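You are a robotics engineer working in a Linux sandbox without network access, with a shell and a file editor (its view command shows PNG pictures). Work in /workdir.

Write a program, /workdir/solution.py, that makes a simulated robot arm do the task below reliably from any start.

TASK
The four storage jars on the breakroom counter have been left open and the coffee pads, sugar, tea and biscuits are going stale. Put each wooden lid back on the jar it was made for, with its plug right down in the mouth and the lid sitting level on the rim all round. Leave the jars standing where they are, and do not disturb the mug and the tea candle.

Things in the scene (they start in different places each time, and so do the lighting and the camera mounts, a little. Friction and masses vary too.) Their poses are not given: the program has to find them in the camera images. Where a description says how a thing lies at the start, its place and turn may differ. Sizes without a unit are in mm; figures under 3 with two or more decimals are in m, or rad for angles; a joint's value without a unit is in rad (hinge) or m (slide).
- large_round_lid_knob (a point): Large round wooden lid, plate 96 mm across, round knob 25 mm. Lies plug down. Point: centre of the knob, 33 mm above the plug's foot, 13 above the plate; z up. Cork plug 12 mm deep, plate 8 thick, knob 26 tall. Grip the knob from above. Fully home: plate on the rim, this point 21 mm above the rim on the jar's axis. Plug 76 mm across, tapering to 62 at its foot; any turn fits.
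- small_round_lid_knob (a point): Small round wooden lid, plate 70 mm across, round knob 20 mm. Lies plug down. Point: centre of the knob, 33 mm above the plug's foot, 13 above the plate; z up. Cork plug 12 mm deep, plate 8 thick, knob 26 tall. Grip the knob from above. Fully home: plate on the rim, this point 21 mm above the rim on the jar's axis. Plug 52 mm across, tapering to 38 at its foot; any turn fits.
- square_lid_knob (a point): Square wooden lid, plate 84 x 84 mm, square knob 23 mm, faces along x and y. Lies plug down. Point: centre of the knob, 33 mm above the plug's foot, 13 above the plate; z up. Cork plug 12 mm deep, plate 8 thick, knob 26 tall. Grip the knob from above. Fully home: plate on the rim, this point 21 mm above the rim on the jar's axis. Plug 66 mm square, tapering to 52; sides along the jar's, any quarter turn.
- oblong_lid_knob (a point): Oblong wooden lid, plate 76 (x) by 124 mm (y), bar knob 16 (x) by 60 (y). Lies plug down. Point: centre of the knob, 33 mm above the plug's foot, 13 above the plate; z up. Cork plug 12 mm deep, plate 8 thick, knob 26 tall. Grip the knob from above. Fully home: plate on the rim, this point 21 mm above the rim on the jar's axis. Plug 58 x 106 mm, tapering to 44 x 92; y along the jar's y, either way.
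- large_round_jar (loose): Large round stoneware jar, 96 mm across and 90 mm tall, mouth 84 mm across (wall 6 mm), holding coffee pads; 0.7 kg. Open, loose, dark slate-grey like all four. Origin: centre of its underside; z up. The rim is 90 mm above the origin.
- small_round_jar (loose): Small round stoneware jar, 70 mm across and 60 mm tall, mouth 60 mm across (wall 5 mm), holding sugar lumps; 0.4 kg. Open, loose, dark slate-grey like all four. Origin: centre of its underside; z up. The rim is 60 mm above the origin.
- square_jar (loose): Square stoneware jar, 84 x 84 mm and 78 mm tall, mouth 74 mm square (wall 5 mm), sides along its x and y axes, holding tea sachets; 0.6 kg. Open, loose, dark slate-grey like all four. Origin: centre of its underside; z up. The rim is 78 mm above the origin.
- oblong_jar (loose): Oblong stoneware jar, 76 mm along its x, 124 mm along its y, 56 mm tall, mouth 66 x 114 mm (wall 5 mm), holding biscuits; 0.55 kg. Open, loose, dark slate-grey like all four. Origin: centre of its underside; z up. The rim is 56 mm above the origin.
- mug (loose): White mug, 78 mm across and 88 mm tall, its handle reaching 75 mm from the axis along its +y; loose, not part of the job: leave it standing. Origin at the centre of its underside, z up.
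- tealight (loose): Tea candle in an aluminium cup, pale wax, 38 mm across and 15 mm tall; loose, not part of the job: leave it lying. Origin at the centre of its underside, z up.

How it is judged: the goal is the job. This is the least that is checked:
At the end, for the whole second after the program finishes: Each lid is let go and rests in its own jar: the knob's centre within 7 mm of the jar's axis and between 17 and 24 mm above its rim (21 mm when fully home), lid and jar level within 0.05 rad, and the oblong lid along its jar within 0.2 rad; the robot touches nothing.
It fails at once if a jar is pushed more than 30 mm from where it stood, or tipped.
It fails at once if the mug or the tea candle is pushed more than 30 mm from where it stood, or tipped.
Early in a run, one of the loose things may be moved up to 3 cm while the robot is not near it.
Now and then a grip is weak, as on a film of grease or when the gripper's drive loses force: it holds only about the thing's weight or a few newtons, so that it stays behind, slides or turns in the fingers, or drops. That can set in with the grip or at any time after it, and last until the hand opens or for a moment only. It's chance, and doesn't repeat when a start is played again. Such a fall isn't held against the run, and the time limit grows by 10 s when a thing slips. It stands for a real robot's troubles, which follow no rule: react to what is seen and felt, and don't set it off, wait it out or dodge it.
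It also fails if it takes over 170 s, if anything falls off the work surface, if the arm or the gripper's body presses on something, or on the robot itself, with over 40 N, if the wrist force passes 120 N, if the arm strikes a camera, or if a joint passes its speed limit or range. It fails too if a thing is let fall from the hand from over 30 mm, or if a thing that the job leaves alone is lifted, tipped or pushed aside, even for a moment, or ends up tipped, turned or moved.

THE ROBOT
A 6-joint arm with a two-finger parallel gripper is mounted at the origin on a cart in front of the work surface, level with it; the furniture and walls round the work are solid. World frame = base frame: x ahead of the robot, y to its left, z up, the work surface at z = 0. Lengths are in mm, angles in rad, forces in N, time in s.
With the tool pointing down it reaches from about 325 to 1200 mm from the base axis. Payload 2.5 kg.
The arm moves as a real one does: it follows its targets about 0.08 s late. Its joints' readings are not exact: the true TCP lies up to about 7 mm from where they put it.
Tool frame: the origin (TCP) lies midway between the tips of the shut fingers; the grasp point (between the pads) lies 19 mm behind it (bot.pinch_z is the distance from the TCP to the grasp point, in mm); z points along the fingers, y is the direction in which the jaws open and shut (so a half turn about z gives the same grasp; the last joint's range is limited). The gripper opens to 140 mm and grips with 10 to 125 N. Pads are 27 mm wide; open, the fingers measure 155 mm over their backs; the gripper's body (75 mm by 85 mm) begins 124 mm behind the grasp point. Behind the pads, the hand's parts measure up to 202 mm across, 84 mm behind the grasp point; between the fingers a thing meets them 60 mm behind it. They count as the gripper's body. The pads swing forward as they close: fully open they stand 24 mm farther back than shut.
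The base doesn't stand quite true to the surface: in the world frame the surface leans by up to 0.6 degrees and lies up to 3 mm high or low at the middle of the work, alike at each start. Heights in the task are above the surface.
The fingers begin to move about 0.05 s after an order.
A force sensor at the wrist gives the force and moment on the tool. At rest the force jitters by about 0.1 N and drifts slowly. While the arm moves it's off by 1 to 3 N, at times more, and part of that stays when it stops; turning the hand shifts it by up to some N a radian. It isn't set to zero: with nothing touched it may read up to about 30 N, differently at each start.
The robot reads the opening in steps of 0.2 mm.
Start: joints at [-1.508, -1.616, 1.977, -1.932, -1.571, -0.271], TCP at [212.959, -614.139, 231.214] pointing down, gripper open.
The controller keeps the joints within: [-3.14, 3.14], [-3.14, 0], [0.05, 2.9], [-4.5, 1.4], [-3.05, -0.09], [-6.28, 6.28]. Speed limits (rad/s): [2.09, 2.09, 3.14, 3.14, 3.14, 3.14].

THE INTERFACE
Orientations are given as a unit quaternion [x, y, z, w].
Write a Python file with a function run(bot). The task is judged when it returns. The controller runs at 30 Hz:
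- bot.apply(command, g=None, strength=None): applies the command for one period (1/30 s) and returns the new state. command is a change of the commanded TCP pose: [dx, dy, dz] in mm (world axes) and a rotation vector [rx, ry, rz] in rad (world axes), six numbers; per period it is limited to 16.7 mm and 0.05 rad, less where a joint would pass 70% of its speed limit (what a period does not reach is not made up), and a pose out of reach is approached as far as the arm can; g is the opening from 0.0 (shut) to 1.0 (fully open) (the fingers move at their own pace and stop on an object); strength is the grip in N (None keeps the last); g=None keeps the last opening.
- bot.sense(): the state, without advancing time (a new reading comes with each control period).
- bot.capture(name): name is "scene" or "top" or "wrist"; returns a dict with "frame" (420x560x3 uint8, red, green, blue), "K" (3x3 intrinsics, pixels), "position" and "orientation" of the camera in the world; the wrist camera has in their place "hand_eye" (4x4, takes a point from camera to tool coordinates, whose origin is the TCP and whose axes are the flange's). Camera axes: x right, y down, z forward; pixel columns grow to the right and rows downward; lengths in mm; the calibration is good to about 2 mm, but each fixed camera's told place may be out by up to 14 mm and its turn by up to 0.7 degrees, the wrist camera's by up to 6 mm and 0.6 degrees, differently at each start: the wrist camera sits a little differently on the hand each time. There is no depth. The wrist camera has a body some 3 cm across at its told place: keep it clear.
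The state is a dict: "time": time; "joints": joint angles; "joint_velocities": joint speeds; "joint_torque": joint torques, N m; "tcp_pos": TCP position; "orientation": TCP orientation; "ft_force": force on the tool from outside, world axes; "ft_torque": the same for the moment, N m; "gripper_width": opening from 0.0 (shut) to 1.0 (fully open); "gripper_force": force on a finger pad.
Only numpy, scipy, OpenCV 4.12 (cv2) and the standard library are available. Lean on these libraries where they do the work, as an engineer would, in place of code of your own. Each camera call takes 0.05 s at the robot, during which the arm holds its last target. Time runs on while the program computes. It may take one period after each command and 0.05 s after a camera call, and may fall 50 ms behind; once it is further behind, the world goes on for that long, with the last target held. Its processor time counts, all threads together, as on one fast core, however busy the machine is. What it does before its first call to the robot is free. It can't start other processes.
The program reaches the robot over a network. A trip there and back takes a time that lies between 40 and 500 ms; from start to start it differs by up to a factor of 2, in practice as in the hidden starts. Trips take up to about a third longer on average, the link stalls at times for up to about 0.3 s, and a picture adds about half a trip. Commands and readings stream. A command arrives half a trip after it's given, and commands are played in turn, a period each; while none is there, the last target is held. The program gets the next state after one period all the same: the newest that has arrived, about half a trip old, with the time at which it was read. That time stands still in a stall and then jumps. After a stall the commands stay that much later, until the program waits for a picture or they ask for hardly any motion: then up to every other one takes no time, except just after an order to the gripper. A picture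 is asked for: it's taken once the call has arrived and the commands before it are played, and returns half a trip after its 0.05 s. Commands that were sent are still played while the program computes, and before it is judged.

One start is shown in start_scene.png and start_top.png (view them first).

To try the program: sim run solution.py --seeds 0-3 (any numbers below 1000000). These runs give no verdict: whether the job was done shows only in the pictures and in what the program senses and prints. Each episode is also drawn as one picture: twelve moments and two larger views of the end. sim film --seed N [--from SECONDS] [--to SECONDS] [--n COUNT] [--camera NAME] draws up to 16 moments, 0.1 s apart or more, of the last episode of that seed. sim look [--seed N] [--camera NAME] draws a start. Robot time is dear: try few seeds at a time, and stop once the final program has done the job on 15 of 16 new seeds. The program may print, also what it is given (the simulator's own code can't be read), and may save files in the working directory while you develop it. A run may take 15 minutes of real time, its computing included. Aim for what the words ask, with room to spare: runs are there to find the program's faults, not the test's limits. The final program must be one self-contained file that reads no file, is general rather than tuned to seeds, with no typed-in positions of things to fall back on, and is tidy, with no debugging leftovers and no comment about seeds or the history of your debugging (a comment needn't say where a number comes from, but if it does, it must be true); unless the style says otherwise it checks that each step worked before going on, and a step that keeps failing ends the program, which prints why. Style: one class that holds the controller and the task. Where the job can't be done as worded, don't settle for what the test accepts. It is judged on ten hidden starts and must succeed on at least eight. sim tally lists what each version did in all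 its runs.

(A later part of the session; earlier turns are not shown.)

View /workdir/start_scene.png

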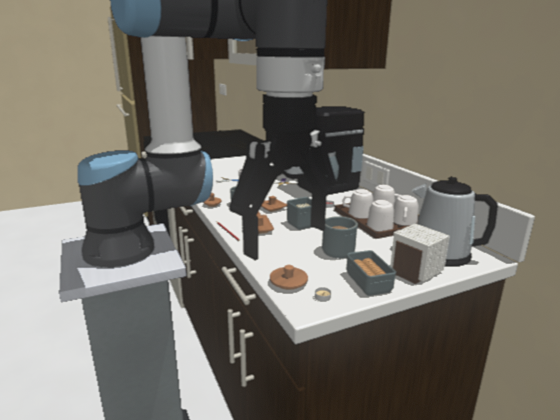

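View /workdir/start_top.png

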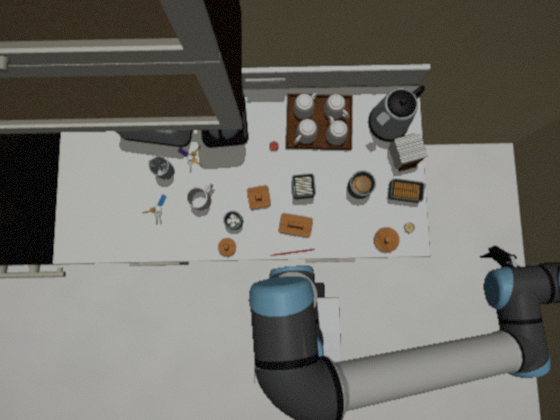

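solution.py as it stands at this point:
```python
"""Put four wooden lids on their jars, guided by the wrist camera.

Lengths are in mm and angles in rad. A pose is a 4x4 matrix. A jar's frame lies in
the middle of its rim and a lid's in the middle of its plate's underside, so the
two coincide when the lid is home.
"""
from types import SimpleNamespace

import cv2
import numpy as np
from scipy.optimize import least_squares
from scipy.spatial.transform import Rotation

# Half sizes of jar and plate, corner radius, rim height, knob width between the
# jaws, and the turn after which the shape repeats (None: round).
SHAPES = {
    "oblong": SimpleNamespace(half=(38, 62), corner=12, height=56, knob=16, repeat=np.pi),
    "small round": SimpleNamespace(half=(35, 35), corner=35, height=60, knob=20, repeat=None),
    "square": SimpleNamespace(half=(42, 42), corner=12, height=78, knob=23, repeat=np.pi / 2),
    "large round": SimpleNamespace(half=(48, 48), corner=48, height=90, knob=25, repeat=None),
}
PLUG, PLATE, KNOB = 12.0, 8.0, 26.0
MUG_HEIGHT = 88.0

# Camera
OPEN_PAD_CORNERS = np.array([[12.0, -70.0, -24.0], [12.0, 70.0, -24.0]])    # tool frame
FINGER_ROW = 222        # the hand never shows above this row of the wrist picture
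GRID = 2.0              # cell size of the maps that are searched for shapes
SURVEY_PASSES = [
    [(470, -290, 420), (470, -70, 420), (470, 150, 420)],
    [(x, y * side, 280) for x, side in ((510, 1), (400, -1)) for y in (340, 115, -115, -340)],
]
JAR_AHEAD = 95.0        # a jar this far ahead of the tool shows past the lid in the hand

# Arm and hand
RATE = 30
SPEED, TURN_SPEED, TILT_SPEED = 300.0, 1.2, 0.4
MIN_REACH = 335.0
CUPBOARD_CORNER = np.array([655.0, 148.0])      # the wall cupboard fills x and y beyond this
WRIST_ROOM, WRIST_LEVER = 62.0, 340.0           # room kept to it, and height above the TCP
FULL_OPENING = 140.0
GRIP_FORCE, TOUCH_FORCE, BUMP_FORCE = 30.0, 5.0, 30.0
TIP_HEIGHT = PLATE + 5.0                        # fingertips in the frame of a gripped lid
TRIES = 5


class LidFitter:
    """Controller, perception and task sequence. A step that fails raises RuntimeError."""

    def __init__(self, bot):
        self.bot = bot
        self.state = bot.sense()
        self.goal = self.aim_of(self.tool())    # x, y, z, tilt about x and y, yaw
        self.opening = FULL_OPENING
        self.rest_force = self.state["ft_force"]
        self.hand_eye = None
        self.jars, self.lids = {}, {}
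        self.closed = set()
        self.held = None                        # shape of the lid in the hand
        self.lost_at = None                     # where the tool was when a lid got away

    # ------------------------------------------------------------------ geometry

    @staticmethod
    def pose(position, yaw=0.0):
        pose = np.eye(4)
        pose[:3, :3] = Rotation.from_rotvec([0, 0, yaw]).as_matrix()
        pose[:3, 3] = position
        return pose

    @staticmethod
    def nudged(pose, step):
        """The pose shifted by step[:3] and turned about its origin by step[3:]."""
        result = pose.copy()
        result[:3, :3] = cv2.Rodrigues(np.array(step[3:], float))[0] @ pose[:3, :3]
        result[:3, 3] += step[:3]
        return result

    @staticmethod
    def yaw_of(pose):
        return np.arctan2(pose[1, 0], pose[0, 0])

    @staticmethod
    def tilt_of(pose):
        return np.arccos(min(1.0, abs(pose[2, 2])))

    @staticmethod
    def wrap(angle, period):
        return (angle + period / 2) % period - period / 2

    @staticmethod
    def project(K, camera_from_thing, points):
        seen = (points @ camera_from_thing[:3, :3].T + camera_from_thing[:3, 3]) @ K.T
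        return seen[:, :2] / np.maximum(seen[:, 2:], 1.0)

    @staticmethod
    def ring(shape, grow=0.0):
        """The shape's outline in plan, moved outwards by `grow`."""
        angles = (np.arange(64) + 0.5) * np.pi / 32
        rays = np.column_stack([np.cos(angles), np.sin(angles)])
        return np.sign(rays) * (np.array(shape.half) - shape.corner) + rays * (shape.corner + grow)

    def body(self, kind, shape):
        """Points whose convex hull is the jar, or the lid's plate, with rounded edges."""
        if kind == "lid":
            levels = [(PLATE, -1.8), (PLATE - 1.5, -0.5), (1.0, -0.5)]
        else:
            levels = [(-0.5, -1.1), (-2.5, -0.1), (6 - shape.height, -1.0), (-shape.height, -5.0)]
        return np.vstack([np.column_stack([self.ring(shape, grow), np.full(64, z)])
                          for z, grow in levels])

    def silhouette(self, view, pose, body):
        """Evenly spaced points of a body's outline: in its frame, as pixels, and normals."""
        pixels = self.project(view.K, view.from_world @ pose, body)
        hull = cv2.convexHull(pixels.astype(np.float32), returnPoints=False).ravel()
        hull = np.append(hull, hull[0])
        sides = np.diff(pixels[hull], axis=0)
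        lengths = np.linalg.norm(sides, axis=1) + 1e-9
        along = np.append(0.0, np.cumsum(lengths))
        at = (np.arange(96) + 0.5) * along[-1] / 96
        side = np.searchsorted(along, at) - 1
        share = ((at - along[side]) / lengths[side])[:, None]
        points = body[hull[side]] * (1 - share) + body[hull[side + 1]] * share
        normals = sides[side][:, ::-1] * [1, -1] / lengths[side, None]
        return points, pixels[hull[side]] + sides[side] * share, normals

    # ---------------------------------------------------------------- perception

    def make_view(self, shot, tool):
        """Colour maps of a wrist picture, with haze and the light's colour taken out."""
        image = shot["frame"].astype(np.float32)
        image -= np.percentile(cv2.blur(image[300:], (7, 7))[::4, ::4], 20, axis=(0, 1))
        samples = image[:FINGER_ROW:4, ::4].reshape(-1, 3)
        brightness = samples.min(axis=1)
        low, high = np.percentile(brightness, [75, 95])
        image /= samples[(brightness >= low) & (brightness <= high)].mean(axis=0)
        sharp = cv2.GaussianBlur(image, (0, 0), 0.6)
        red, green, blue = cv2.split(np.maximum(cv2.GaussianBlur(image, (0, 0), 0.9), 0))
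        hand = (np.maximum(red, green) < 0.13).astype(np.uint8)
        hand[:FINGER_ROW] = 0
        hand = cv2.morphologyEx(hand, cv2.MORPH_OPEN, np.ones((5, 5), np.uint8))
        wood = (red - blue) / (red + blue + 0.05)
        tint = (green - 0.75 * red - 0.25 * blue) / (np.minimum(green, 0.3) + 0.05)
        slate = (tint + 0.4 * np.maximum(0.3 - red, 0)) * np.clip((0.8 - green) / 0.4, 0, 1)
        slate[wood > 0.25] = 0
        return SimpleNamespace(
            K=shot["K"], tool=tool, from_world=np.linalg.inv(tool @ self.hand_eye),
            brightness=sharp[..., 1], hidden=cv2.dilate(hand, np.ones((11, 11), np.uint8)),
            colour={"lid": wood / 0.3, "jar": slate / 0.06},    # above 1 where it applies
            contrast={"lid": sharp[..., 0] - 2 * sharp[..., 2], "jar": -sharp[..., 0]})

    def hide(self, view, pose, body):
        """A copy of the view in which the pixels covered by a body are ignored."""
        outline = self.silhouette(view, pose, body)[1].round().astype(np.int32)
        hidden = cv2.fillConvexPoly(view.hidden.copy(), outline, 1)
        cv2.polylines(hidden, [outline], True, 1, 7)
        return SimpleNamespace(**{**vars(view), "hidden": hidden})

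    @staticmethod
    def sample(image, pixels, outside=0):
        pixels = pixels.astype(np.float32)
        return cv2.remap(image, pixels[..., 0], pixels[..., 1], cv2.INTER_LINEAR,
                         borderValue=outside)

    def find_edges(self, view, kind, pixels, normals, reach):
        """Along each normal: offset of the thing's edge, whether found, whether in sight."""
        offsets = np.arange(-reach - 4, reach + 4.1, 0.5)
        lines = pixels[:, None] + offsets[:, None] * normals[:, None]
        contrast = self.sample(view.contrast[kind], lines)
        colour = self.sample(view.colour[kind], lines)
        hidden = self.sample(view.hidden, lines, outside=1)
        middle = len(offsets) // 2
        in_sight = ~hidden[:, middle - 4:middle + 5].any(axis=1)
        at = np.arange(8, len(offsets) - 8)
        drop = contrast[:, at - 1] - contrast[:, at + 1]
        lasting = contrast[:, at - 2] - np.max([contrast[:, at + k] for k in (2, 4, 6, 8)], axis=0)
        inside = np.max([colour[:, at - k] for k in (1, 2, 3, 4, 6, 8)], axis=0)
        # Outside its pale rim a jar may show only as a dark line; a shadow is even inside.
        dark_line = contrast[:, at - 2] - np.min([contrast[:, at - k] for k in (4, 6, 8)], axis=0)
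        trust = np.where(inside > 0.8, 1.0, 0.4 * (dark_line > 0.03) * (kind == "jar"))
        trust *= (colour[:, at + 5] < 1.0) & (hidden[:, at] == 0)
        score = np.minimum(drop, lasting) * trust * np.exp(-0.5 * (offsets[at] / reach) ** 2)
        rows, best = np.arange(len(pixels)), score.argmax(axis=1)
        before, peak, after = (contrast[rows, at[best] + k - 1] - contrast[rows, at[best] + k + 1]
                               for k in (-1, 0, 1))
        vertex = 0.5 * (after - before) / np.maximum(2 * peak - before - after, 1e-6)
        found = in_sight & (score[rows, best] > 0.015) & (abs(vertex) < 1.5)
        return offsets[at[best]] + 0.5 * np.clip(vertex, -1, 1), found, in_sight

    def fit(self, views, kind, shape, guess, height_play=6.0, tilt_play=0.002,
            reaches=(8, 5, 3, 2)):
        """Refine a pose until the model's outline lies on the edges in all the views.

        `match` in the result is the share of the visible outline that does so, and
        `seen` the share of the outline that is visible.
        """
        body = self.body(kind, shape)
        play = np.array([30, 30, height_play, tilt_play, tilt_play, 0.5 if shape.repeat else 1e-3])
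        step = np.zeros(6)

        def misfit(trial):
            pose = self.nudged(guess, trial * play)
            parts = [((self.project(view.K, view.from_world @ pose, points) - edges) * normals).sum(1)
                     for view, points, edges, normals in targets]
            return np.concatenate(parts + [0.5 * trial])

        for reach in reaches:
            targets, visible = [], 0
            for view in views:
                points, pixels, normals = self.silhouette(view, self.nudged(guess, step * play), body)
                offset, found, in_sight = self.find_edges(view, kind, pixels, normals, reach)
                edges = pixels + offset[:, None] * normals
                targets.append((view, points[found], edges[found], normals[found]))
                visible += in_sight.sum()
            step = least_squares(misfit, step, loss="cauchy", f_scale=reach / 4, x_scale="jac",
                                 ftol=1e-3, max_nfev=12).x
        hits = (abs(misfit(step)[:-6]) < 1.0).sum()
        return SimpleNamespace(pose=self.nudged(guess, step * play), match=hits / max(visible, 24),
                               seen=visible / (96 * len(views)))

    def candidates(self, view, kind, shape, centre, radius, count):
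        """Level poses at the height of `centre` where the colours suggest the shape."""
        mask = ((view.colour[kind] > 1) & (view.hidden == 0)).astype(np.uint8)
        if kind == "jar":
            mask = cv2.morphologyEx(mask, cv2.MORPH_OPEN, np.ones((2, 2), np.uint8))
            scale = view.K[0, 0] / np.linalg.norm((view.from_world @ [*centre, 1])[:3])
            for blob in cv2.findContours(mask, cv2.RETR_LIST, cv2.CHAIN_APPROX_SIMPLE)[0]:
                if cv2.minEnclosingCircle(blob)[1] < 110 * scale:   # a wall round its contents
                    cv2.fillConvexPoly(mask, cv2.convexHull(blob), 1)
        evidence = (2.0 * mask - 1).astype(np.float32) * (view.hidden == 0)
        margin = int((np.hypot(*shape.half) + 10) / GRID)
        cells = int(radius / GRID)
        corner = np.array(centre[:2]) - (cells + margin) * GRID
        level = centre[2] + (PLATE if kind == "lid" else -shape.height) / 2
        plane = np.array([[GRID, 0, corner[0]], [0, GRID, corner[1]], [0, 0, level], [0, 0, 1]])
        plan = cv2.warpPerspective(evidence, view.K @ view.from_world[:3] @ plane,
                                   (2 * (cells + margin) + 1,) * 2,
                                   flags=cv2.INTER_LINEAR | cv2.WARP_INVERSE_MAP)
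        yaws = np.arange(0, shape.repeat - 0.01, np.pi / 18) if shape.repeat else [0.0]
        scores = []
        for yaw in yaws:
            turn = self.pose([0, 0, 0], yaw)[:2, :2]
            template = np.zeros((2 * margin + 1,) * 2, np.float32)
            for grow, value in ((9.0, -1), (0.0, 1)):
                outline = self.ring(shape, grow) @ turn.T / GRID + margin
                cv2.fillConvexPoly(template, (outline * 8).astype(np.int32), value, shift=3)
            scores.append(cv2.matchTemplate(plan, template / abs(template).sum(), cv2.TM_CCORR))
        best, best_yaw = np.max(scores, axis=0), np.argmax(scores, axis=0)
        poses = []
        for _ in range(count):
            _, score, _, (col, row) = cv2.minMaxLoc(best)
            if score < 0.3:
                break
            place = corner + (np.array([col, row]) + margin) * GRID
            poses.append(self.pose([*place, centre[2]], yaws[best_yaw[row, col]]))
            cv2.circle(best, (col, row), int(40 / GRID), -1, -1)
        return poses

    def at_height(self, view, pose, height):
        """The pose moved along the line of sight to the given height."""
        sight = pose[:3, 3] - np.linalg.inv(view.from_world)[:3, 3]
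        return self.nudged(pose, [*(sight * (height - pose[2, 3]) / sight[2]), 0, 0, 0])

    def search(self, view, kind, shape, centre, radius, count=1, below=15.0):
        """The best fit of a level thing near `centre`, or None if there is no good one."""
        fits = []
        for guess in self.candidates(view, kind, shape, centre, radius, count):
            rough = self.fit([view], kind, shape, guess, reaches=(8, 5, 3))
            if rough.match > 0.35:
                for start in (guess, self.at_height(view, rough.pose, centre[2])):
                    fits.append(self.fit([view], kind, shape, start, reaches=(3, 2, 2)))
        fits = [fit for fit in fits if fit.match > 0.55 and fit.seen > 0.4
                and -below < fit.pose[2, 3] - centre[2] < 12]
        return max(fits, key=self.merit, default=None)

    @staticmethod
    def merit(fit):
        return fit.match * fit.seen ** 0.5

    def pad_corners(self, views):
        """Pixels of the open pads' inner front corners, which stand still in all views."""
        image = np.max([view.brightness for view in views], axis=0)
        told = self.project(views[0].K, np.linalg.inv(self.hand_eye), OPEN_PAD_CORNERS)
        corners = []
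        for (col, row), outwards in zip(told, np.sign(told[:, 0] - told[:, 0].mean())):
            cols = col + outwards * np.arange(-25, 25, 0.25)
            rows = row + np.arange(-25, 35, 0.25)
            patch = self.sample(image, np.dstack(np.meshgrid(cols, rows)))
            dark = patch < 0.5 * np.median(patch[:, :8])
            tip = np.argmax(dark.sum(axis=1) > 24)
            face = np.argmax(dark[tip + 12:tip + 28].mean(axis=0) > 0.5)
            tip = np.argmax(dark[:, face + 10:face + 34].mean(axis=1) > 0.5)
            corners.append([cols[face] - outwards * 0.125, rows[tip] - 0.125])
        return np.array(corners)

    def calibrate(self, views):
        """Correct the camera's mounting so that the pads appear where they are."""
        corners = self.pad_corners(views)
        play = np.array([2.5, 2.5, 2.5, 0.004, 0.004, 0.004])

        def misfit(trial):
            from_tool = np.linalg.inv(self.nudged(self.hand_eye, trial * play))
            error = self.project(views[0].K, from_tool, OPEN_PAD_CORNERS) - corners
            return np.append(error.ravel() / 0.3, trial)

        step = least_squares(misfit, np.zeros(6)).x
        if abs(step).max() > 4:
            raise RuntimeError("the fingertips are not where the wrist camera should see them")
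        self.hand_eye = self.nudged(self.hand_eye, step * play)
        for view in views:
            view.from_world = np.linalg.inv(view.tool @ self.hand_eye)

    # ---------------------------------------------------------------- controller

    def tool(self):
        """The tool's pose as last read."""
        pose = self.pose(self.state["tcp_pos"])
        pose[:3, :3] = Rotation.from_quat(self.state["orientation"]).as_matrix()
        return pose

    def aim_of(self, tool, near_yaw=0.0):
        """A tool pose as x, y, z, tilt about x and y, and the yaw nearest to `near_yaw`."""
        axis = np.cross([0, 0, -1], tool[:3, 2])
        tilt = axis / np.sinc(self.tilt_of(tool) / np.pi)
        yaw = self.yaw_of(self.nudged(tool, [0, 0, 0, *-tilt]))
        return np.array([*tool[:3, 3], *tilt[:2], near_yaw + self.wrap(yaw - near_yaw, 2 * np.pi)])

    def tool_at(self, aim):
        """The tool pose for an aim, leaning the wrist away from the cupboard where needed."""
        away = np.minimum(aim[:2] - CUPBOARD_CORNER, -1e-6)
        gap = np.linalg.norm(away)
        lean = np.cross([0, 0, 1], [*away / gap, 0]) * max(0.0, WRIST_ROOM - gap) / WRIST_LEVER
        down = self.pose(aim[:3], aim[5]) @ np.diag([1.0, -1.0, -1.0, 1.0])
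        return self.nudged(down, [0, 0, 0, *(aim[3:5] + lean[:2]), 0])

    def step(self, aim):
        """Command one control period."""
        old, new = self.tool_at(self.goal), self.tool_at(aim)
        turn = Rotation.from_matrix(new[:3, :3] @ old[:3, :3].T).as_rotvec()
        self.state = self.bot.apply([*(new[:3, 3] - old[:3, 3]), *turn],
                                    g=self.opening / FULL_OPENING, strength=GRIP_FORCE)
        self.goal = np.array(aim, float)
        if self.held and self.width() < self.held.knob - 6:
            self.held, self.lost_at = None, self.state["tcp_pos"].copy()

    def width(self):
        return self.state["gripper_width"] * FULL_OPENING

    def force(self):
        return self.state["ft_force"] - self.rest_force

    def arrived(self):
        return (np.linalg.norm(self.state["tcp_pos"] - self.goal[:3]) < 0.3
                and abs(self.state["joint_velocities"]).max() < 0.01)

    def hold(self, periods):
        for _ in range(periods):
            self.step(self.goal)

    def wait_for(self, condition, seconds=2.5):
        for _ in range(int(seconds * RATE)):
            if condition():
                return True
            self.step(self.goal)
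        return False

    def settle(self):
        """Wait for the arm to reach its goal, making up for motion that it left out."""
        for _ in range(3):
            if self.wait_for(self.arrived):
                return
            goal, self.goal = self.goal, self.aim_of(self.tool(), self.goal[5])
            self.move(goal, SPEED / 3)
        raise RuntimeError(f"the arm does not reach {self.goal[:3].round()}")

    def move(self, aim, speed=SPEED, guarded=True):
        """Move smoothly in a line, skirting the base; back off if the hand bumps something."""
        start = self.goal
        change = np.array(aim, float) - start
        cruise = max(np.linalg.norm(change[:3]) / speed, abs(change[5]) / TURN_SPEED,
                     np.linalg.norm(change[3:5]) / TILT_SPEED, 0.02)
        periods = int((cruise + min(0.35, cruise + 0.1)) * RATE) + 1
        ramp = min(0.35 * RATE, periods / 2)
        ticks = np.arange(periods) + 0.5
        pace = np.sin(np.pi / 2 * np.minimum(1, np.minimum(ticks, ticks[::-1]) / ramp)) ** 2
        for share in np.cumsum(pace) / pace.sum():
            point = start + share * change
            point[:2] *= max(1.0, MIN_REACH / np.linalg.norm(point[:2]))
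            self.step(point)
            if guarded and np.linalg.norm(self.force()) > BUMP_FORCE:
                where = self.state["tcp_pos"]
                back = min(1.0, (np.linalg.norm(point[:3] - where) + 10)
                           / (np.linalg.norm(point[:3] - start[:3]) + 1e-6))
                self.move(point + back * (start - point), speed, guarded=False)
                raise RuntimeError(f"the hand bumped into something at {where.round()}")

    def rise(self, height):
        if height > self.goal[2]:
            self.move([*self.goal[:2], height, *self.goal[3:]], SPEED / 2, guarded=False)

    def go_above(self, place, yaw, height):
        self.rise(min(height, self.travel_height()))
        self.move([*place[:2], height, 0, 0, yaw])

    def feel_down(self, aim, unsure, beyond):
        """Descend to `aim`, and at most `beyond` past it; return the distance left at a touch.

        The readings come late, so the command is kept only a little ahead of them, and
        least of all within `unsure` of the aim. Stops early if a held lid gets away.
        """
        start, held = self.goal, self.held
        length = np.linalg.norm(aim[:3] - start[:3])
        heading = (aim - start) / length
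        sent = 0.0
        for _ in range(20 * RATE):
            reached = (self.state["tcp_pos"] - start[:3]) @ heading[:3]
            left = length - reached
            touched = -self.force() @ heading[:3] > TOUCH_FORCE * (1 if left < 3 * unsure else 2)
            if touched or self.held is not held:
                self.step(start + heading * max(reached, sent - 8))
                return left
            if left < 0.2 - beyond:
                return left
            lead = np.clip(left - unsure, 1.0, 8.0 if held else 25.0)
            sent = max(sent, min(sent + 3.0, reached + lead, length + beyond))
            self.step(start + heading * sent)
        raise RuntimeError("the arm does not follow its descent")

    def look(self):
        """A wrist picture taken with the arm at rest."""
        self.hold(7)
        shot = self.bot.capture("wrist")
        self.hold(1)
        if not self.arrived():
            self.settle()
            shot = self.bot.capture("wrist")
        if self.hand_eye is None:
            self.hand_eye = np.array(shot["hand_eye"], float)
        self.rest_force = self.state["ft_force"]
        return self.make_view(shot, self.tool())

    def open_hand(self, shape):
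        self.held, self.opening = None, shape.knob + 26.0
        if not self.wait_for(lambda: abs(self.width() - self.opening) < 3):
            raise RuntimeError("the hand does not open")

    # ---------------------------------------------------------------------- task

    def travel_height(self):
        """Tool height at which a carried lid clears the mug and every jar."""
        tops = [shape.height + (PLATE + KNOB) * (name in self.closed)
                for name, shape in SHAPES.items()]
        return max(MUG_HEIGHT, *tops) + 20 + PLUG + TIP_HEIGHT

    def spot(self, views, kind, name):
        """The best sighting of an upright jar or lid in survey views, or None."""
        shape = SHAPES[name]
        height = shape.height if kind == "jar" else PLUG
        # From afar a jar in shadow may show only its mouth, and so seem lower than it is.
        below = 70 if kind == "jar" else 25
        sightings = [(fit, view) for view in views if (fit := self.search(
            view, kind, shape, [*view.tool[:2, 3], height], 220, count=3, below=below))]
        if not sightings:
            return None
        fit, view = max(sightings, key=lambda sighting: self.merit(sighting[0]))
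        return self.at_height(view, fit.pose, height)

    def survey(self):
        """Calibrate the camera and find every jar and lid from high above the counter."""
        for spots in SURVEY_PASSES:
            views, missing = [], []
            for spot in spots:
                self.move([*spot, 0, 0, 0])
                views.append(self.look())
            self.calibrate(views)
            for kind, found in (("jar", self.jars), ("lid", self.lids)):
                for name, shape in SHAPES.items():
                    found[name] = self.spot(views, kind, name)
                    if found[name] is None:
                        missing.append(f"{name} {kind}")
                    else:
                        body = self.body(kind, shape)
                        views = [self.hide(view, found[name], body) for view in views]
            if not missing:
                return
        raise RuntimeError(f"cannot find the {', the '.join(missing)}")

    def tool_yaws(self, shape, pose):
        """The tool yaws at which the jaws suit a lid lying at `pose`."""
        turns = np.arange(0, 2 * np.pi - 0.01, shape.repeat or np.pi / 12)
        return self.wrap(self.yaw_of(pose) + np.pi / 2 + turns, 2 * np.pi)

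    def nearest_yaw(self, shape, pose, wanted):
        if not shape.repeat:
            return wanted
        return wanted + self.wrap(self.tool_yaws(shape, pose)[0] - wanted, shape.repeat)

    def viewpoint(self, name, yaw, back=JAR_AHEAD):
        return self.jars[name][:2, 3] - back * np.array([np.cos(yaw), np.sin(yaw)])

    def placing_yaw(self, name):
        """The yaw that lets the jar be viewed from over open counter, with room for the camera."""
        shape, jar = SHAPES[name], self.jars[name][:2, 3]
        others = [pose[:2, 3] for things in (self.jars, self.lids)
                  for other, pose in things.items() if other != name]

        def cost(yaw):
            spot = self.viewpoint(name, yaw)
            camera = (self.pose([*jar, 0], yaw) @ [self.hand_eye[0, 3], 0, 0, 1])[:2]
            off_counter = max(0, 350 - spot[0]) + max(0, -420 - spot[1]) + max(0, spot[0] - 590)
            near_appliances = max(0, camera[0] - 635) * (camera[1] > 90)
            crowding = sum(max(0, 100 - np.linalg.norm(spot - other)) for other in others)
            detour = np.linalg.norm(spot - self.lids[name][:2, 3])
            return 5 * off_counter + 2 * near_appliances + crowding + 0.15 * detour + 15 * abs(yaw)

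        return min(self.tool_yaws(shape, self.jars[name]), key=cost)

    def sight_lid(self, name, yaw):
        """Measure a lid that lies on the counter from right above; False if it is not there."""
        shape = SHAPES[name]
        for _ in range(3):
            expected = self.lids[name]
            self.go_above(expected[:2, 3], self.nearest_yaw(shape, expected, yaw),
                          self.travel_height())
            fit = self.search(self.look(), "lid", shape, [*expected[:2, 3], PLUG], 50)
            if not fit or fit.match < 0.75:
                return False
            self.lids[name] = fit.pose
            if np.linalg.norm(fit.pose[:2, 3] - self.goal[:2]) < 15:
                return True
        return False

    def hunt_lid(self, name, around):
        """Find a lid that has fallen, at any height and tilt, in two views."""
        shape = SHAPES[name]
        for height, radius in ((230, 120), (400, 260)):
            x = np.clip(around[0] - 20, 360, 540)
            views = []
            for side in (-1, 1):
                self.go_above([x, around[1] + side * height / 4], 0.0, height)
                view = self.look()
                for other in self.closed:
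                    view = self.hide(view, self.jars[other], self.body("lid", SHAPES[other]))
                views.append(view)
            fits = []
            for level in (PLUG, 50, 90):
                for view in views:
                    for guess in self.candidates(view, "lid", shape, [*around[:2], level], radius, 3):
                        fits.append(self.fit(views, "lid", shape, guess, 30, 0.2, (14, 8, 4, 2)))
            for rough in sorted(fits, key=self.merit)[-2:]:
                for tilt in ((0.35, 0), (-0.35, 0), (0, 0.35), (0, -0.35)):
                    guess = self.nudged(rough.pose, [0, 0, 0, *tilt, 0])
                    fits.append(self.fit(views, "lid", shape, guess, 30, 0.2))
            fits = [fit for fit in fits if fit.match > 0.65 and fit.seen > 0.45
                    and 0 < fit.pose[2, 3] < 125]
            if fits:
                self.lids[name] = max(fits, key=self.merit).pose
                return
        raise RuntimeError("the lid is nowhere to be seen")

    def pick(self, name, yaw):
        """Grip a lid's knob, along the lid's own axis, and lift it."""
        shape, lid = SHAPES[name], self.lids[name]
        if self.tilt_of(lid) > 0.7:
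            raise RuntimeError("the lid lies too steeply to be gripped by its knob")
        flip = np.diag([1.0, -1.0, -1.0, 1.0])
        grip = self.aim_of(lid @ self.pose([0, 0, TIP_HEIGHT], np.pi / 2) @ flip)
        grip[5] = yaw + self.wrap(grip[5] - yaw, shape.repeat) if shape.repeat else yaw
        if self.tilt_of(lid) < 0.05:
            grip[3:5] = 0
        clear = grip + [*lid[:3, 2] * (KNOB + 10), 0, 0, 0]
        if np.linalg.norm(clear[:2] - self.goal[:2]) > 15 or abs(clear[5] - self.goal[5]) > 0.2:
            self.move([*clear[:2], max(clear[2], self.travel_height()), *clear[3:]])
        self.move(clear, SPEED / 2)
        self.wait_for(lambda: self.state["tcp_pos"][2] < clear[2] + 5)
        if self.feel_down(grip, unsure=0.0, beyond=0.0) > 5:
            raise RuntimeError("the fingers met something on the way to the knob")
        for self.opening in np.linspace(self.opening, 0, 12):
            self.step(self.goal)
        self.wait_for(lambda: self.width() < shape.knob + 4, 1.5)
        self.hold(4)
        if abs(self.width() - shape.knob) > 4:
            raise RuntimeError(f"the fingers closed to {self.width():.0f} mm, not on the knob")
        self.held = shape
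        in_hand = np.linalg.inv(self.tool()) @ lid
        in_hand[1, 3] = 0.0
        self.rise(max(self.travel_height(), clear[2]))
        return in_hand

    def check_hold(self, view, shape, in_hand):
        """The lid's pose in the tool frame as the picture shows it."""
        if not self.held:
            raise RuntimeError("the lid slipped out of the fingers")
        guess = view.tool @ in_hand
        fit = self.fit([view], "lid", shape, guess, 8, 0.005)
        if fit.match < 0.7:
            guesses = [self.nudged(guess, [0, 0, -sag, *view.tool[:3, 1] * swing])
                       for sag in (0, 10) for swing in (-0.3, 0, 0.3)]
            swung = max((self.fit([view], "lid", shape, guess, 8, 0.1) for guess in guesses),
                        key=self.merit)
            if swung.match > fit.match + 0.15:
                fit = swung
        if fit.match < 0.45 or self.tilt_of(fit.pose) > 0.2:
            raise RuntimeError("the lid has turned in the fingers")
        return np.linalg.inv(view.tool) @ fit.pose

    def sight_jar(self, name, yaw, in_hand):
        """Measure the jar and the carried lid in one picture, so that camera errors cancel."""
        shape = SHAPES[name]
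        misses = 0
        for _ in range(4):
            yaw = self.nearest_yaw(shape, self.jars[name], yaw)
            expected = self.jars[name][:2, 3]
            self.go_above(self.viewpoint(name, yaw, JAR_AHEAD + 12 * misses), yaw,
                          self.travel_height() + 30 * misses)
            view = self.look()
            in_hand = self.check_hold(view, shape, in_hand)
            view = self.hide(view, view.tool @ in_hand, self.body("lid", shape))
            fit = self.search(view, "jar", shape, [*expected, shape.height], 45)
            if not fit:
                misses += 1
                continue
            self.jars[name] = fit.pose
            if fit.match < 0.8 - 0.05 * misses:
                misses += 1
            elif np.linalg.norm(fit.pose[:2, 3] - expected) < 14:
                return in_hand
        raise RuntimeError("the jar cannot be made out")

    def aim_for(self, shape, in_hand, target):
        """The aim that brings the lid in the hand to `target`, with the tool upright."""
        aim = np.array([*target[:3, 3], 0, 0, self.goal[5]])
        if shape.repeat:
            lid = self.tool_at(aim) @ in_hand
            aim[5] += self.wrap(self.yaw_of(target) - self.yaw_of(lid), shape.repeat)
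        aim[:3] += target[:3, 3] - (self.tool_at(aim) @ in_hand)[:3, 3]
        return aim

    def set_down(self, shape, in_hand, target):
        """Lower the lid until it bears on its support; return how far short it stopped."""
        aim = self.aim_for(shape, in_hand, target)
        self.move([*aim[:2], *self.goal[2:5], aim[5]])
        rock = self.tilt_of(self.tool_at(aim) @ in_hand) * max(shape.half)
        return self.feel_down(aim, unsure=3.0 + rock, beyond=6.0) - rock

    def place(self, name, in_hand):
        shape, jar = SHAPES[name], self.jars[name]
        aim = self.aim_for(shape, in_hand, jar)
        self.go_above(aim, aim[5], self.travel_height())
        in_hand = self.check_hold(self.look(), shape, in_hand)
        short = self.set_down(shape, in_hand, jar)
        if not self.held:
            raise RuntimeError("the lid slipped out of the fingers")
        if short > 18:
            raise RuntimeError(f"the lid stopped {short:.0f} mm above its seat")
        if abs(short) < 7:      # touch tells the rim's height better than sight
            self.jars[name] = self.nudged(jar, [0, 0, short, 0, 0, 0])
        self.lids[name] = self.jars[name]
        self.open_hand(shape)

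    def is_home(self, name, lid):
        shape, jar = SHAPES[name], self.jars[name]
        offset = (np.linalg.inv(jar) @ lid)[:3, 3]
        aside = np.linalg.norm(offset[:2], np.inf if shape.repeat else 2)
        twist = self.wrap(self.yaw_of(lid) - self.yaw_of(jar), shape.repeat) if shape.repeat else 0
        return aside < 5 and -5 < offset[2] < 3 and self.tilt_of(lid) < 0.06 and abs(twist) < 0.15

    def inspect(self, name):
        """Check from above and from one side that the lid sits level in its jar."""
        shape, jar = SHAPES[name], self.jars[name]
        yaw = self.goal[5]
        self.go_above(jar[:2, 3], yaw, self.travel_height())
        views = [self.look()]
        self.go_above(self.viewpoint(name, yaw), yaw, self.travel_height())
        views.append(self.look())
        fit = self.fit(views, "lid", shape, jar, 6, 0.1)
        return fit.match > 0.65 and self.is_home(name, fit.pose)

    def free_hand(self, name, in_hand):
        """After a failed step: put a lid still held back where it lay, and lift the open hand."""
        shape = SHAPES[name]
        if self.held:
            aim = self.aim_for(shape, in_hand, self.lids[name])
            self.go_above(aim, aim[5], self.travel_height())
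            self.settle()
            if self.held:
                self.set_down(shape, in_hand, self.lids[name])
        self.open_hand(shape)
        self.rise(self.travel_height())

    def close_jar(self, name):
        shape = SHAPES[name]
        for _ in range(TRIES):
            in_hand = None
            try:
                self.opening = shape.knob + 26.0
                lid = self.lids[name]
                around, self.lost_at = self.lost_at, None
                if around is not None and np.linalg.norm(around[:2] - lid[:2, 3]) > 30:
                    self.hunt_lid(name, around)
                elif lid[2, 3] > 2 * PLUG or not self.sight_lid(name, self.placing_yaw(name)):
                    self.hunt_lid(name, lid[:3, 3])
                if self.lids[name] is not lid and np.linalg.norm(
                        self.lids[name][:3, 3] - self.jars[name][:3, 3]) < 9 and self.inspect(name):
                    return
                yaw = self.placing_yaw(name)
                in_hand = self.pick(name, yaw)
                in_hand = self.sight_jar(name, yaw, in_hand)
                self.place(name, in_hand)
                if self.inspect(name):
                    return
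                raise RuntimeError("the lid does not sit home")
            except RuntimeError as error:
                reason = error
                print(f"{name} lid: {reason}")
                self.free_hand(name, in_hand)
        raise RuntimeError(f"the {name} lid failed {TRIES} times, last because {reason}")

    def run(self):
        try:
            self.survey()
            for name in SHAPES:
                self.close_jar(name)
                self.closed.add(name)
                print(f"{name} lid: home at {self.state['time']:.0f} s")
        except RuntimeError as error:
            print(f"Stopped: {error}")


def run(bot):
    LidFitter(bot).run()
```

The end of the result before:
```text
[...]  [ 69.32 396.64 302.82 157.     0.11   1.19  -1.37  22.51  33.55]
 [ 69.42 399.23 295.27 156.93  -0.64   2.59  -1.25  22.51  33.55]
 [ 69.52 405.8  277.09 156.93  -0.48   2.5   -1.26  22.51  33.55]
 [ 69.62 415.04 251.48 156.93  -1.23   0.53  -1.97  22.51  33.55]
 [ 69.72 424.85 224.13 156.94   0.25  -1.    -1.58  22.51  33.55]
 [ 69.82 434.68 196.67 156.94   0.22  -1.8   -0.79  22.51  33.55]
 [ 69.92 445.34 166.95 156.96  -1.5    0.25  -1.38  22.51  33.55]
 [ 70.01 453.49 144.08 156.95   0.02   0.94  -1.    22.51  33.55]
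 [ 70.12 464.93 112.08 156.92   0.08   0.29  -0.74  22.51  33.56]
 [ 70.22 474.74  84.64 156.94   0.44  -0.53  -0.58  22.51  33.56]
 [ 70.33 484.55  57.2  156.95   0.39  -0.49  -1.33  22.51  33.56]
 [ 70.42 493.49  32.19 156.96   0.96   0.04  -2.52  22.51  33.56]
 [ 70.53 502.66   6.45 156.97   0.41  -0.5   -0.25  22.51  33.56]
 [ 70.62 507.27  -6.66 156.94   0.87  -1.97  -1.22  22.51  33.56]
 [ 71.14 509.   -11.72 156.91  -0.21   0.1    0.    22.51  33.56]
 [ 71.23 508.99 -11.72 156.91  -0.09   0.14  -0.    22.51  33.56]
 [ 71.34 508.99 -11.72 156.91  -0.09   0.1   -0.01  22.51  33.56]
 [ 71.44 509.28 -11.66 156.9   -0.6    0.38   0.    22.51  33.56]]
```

```bash
cd /workdir; python3 - <<'E'
s=open('solution.py').read()
a=s.index("    def hunt_lid("); b=s.index("    def pick(")
s=s[:a]+'''    def stereo_search(self, shape, around, height, radius):
        """The pose of a lid at any height and tilt near `around`, from two views, or None."""
        views = []
        for side in (-1, 1):
            spot = [np.clip(around[0] - 20, 360, 540), around[1] + side * height / 4]
            self.go_above(spot, 0.0, height)
            views.append(self.look())
        fits = [self.fit(views, "lid", shape, guess, 30, 0.2, (14, 8, 4, 2))
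                for level in (PLUG, 50, 90) for view in views
                for guess in self.candidates(view, "lid", shape, [*around[:2], level], radius, 3)]
        for rough in sorted(fits, key=self.merit)[-3:]:
            level = self.pose(rough.pose[:3, 3], self.yaw_of(rough.pose))
            for angle in np.arange(6) * np.pi / 3:
                guess = self.nudged(level, [0, 0, 0, 0.45 * np.cos(angle), 0.45 * np.sin(angle), 0])
                fits.append(self.fit(views, "lid", shape, guess, 30, 0.2))
        fits = [fit for fit in fits if fit.match > 0.6 and fit.seen > 0.45
                and 0 < fit.pose[2, 3] < 135]
        return max(fits, key=self.merit).pose if fits else None

    def hunt_lid(self, name, around):
        """Find a lid that has fallen: close by first, then over a wider area."""
        pose = self.stereo_search(SHAPES[name], around, 230, 120)
        if pose is None:
            pose = self.stereo_search(SHAPES[name], around, 400, 280)
            if pose is not None:
                pose = self.stereo_search(SHAPES[name], pose[:3, 3], 230, 50)
        if pose is None:
            raise RuntimeError("the lid is nowhere to be seen with its knob up")
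        self.lids[name] = pose

    def locate_lid(self, name):
        """Measure the lid where it last lay, or else hunt for it where it got away."""
        last, lost_at = self.lids[name], self.lost_at
        self.lost_at = None
        if lost_at is not None and np.linalg.norm(lost_at[:2] - last[:2, 3]) > 30:
            self.hunt_lid(name, lost_at)
        elif last[2, 3] > PLUG + 6 or not self.sight_lid(name, self.placing_yaw(name)):
            self.hunt_lid(name, last[:3, 3])

'''+s[b:]
s=s.replace('''        self.wait_for(lambda: self.width() < shape.knob + 4, 1.5)
        self.hold(4)
        if abs(self.width() - shape.knob) > 4:
            raise RuntimeError(f"the fingers closed to {self.width():.0f} mm, not on the knob")
''','''        firm = self.wait_for(lambda: self.width() < shape.knob + 4
                             and self.state["gripper_force"] > GRIP_FORCE / 2, 1.5)
        self.hold(3)
        if abs(self.width() - shape.knob) > 4:
            raise RuntimeError(f"the fingers closed to {self.width():.0f} mm, not on the knob")
        if not firm:
            raise RuntimeError("the fingers do not build up their force")
''').replace('''        self.rise(max(self.travel_height(), clear[2]))
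''','''        self.rise(max(self.travel_height(), clear[2]))
        if grip[3:5].any():
            self.move([*self.goal[:3], 0, 0, self.goal[5]])
''')
s=s.replace('''    def inspect(self, name):''','''    def inspect(self, name, yaw):''').replace('''        yaw = self.goal[5]
        self.go_above(jar''','''        self.go_above(jar''')
a=s.index("    def close_jar("); b=s.index("    def run(self)")
s=s[:a]+'''    def close_jar(self, name):
        """Put one lid on its jar, starting over from wherever it is if a step fails."""
        self.opening = SHAPES[name].knob + JAW_ROOM
        for _ in range(TRIES):
            in_hand = None
            try:
                self.locate_lid(name)
                yaw = self.placing_yaw(name)
                on_jar = np.linalg.norm(self.lids[name][:3, 3] - self.jars[name][:3, 3]) < 9
                if on_jar and self.inspect(name, yaw):
                    return
                in_hand = self.pick(name, yaw)
                in_hand = self.sight_jar(name, yaw, in_hand)
                self.place(name, in_hand)
                if self.inspect(name, self.goal[5]):
                    return
                raise RuntimeError("the lid does not sit home")
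            except RuntimeError as error:
                reason = error
                print(f"{name} lid: {reason}")
                self.free_hand(name, in_hand)
        raise RuntimeError(f"the {name} lid failed {TRIES} times, last because {reason}")

'''+s[b:]
s=s.replace("shape.knob + 26.0","shape.knob + JAW_ROOM").replace("FULL_OPENING = 140.0\n","FULL_OPENING = 140.0\nJAW_ROOM = 26.0                                 # opening beyond a knob's width\n").replace("+ 20 + PLUG","+ 22 + PLUG")
s=s.replace('''                self.closed.add(name)
''','''                self.closed.add(name)
                self.lost_at = None
''')
open('solution.py','w').write(s)
E
cat > inject.py <<'E'

class Wrap:
    def __init__(s,bot): s.bot=bot; s.n=0; s.sense=bot.sense; s.capture=bot.capture
    def apply(s,c,g=None,strength=None):
        if s.n>0: s.n-=1; g=.3
        return s.bot.apply(c,g=g,strength=strength)
class Inj(Dev):
    done=()
    def step(s,aim):
        super().step(aim)
        if s.held:
            n=[k for k in SHAPES if SHAPES[k] is s.held][0]
            if n not in s.done:
                dj=np.linalg.norm(s.goal[:2]-s.jars[n][:2,3]); dl=np.linalg.norm(s.goal[:2]-s.lids[n][:2,3])
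                mode=PLAN[n]
                if (mode=='transit' and dl>70) or (isinstance(mode,int) and dj<mode) or (mode=='lift' and s.goal[2]>90) or (mode=='over' and dj<3 and s.goal[2]<s.travel_height()-5):
                    s.done+=(n,); s.bot.n=8; s.p('INJECT',n,mode)
def run(bot):
    D=Inj(Wrap(bot))
    try: D.run()
    finally:
        f='d/i%d.pkl'%int(_t.time()%1e6); print(f); pickle.dump((D.shots,np.array(D.log),D.jars,D.lids),open(f,'wb'))
E
(cat solution.py hooks.py inject.py; echo "PLAN={'oblong':'transit','small round':'over','square':25,'large round':'lift'}") > inj.py; sim run inj.py --seeds 31
```

```text
seed 31: ran (100.9 s, 2.53 s of it while the program computed)
  peaks (forces smoothed over 0.04 s; joint_speed as a share of its limit): {'wrist_N': 14.59, 'joint_speed': 0.46}
  printed:
    6.0 survey [-4.4 -4.2  1. ] [[467.0, -321.0], [508.0, -152.0], [609.0, -282.0], [529.0, 285.0], [422.0, -46.0], [562.0, 141.0], [375.0, -214.0], [452.0, 120.0]]
    9.5  lid True [423.3 -42.4   8.3] y13.3 t0.0 m0.99 s0.84 yaw -77
    13.7 INJECT oblong transit
    oblong lid: the lid slipped out of the fingers
    19.1  HUNT [ 448.8 -217.4  137.1] [ 436.2 -164.     8.4] y1.2 t1.5
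    26.2  hold [-1.8 -0.2 12.5] y-89.9 t1.1 m0.62 s0.57 w14.6 f29.7
    26.2  jar [ 469.1 -318.4   54.5] y10.3 t0.0 m0.97 s0.69
    27.6  hold [-1.6 -0.2 12.2] y-89.9 t0.9 m1.00 s0.61 w14.6 f29.7
    32.6  feel left -0.6 [-0.9  0.8  6.6]
    36.1  home True [-0.5 -0.4  0.3] [ 468.6 -318.7   53.2] y10.5 t2.0 m0.94 s0.84
    oblong lid: home at 36 s
    38.4  lid True [563.2 144.4   5.3] y-0.0 t0.0 m1.00 s0.90 yaw -30
    44.1  hold [-0.1  0.1 11.6] y-30.0 t0.1 m0.89 s0.65 w18.0 f29.2
    44.1  jar [ 513.9 -149.8   56.5] y-0.0 t0.0 m0.96 s1.00
    45.5  hold [-0.   0.  11.5] y-30.0 t0.1 m0.94 s0.65 w18.0 f29.2
    45.7 INJECT small round over
    46.5  feel left 54.5 [ 0.7 -0.   0.1]
    small round lid: the lid slipped out of the fingers
    50.2  HUNT [ 513.9 -149.7  122.5] [ 512.9 -151.1   56.8] y-0.7 t3.4
    53.4  home True [-0.9 -0.5 -1. ] [ 513.  -150.3   55.4] y-0.0 t1.3 m0.98 s0.91
    small round lid: home at 53 s
    57.3  lid True [ 352.5 -192.1    8.9] y6.6 t0.0 m0.98 s0.88 yaw 97
    63.2  hold [ 1.  -0.4 12.6] y90.3 t0.1 m0.85 s0.65 w21.7 f29.2
    63.2  jar [ 612.3 -280.7   74.6] y51.8 t0.0 m0.99 s1.00
    63.6 INJECT square 25
    square lid: the lid slipped out of the fingers
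    68.3  HUNT [ 612.  -281.8  141. ] [ 614.4 -278.2   74.9] y51.0 t1.1
    71.9  home True [3.2 2.2 0.7] [ 615.5 -278.5   75.3] y51.2 t1.1 m0.98 s0.85
    square lid: home at 72 s
    74.9  lid True [452.3 122.4   7.1] y0.0 t0.0 m1.00 s0.90 yaw -0
    78.3 INJECT large round lift
    large round lid: the lid slipped out of the fingers
    83.6  lid True [452.   90.7   7.1] y-0.0 t0.0 m0.98 s0.90 yaw -0
    89.3  hold [ 0.3  0.1 12.8] y-0.0 t0.1 m1.00 s0.65 w23.0 f29.3
    90.3  hold [ 0.3  0.1 12.7] y-0.0 t0.1 m1.00 s0.60 w23.0 f29.3
    90.3  jar [529.3 287.8  85.9] y0.0 t0.0 m0.93 s1.00
    91.7  hold [ 0.4  0.  12.6] y-0.0 t0.1 m0.95 s0.65 w23.0 f29.3
    96.0  feel left -0.9 [-0.7 -0.2  5.9]
    99.4  home True [ 0.1 -0.6 -0.7] [529.4 287.2  84.2] y-0.0 t2.2 m0.98 s0.88
    large round lid: home at 99 s
    d/i223539.pkl
seed 31 drawn, picture: /workdir/pics/film_18_31.png
1 run
```

```bash
cd /workdir; python3 - <<'E'
s=open('solution.py').read()
s=s.replace("SPEED, TURN_SPEED, TILT_SPEED = 300.0, 1.2, 0.4","SPEED, CARRY_SPEED, TURN_SPEED, TILT_SPEED = 300.0, 180.0, 1.2, 0.4")
s=s.replace("        self.move([*place[:2], height, 0, 0, yaw])","        self.move([*place[:2], height, 0, 0, yaw], CARRY_SPEED if self.held else SPEED)")
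open('solution.py','w').write(s)
E
(cat solution.py hooks.py inject.py; echo "PLAN={'oblong':55,'small round':42,'square':48,'large round':50}") > inj.py; sim run inj.py --seeds 30,32
```

```text
seed 30: ran (134.04 s, 3.02 s of it while the program computed)
  peaks (forces smoothed over 0.04 s; joint_speed as a share of its limit): {'wrist_N': 9.38, 'joint_speed': 0.4}
  printed:
    6.0 survey [ 0.8  0.5 -2.7] [[519.0, 95.0], [605.0, -232.0], [450.0, -369.0], [604.0, -12.0], [532.0, -150.0], [336.0, -361.0], [395.0, 157.0], [400.0, 304.0]]
    10.8  lid True [ 511.  -130.4    8.5] y109.9 t0.0 m1.00 s0.75 yaw 20
    16.4  hold [-0.6 -0.3 12.8] y-89.9 t0.3 m0.81 s0.65 w15.1 f17.1
    16.4  jar [515.8  93.   52.2] y157.7 t0.0 m1.00 s0.69
    16.8 INJECT oblong 55
    oblong lid: the lid slipped out of the fingers
    21.9  HUNT [516.3  93.5 137. ] [509.3  77.4  59.4] y156.7 t5.8
    29.0  hold [-1.5 -0.3 12.9] y-90.0 t0.4 m0.79 s0.64 w14.4 f31.0
    29.0  jar [515.8  93.   52.1] y157.6 t0.0 m0.96 s0.71
    30.6  hold [-1.3 -0.3 12.5] y-90.1 t0.5 m1.00 s0.64 w14.4 f31.0
    35.1  feel left 1.1 [-1.1 -0.8  7.6]
    38.5  home True [ 0.3  0.1 -0.5] [516.1  93.1  52.1] y157.5 t0.3 m0.99 s0.84
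    oblong lid: home at 39 s
    41.0  lid True [ 333.4 -362.4    6.6] y-0.0 t0.0 m0.98 s0.94 yaw 0
    46.9  hold [-0.5  0.1 11.8] y0.0 t0.2 m0.97 s0.69 w18.0 f29.2
    46.9  jar [ 603.7 -233.1   56.3] y-0.0 t0.0 m0.98 s1.00
    47.4 INJECT small round 42
    small round lid: the lid slipped out of the fingers
    52.1  HUNT [ 604.2 -233.   137. ] [ 591.1 -233.8   65.3] y3.8 t27.4
    60.0  hold [-1.1  0.3 14.4] y-3.7 t3.0 m1.00 s0.68 w18.0 f29.2
    60.0  jar [ 603.3 -233.1   56.4] y0.0 t0.0 m0.98 s1.00
    61.5  hold [-1.   0.3 14.3] y-3.7 t3.0 m0.98 s0.68 w18.0 f29.2
    66.5  feel left 0.1 [0.8 0.8 6.2]
    69.9  home True [0.5 0.  1.4] [ 603.9 -233.1   56.1] y-0.0 t2.1 m0.98 s0.92
    small round lid: home at 70 s
    72.5  lid True [392.2 155.5   7.4] y64.9 t0.1 m0.99 s0.83 yaw -25
    80.3  hold [-1.  -0.1 12.5] y-90.0 t1.4 m0.98 s0.66 w21.7 f29.4
    80.3  jar [ 447.7 -371.5   75.6] y6.1 t0.0 m1.00 s1.00
    80.7 INJECT square 48
    square lid: the lid slipped out of the fingers
    85.2  HUNT [ 448.7 -371.5  141. ] [ 451.3 -391.5   82.8] y43.9 t19.5
    92.4  hold [-1.3 -0.5 13.1] y0.0 t0.2 m1.00 s0.66 w21.5 f31.6
    92.4  jar [ 447.4 -371.4   75.8] y6.1 t0.0 m0.98 s1.00
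    94.0  hold [-1.2 -0.5 13. ] y0.1 t0.3 m0.97 s0.66 w21.5 f31.6
    97.6  feel left 0.9 [-1.   1.2  6.8]
    100.9  home True [ 0.3 -0.6 -1.2] [ 447.7 -372.    75.2] y6.1 t0.7 m1.00 s0.85
    square lid: home at 101 s
    104.6  lid True [396.3 303.8   5.4] y-0.0 t0.0 m1.00 s0.92 yaw 0
    111.7  hold [-1.7  0.2 12.9] y0.0 t0.1 m0.77 s0.69 w23.0 f29.2
    111.7  jar [602.9 -12.5  86.8] y0.0 t0.0 m0.93 s1.00
    112.1 INJECT large round 50
    large round lid: the lid slipped out of the fingers
    116.6  HUNT [603.5 -12.3 159. ] [592.7 -14.7  92.7] y-0.2 t13.2
    123.3  hold [-1.3  0.6 14.4] y0.0 t0.0 m0.75 s0.68 w23.0 f29.3
    123.3  jar [602.9 -12.5  86.7] y-0.0 t0.0 m0.97 s1.00
    124.9  hold [-1.   0.4 13.8] y0.0 t0.0 m1.00 s0.68 w23.0 f29.3
    129.1  feel left -0.5 [-0.9 -0.1  6.9]
    132.5  home True [ 0.8 -0.  -0.5] [603.6 -12.5  85.7] y0.0 t2.4 m0.99 s0.89
    large round lid: home at 133 s
    d/i223678.pkl
seed 32: ran (72.97 s, 3.29 s of it while the program computed)
  peaks (forces smoothed over 0.04 s; joint_speed as a share of its limit): {'wrist_N': 6.39, 'joint_speed': 0.41}
  printed:
    6.1 survey [-1.9  1.3  2.4] [[394.0, -436.0], [592.0, 59.0], [597.0, -304.0], [519.0, 223.0], [401.0, 232.0], [491.0, -230.0], [456.0, -5.0], [520.0, -115.0]]
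    9.6  lid True [399.8 229.    8.1] y10.6 t0.0 m0.99 s0.79 yaw 101
    18.3  hold [ 0.8 -0.3 13.3] y90.1 t0.1 m0.80 s0.62 w14.4 f30.0
    18.3  jar [ 396.5 -438.8   54.2] y83.1 t0.0 m0.97 s0.67
    18.7 INJECT oblong 55
    oblong lid: the lid slipped out of the fingers
    25.6  HUNT [ 397.3 -438.6  137. ] [ 407.8 -435.9   60.5] y86.0 t5.9
    34.6  hold [-2.8 -0.5 13. ] y90.1 t0.1 m0.79 s0.60 w14.4 f31.0
    34.6  jar [ 396.7 -438.9   54. ] y83.3 t0.0 m1.00 s0.71
    36.3  hold [-2.7 -0.5 13. ] y90.1 t0.2 m0.98 s0.62 w14.4 f31.0
    41.4  feel left 0.2 [-0.   1.   5.9]
    45.0  home True [ 0.2 -0.2 -0.5] [ 396.9 -439.1   53.5] y83.6 t0.4 m0.91 s0.84
    oblong lid: home at 45 s
    48.9  lid True [ 491.3 -230.6    6.6] y0.0 t0.0 m0.99 s0.95 yaw -15
    55.6  hold [ 0.2  0.1 11.7] y-15.0 t0.0 m0.83 s0.68 w18.0 f29.2
    55.6  jar [593.2  57.7  55.3] y0.0 t0.0 m0.99 s1.00
    56.1 INJECT small round 42
    small round lid: the lid slipped out of the fingers
    60.8  HUNT [593.1  57.8 137. ] [598.3  58.5  67.8] y-2.4 t45.6
    small round lid: the lid lies too steeply to be gripped by its knob
    64.2  HUNT [598.3  58.5  67.8] [598.3  58.6  68.3] y-2.6 t45.7
    small round lid: the lid lies too steeply to be gripped by its knob
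    67.7  HUNT [598.3  58.6  68.3] [598.3  58.5  68. ] y-2.5 t45.6
    small round lid: the lid lies too steeply to be gripped by its knob
    71.1  HUNT [598.3  58.5  68. ] [598.3  58.6  68.2] y-15.6 t45.7
    small round lid: the lid lies too steeply to be gripped by its knob
    Stopped: the small round lid failed 5 times, last because the lid lies too steeply to be gripped by its knob
    d/i223615.pkl
seed 30 drawn, picture: /workdir/pics/film_20_30.png
seed 32 drawn, picture: /workdir/pics/film_20_32.png
2 run
```

View /workdir/pics/film_20_32.png

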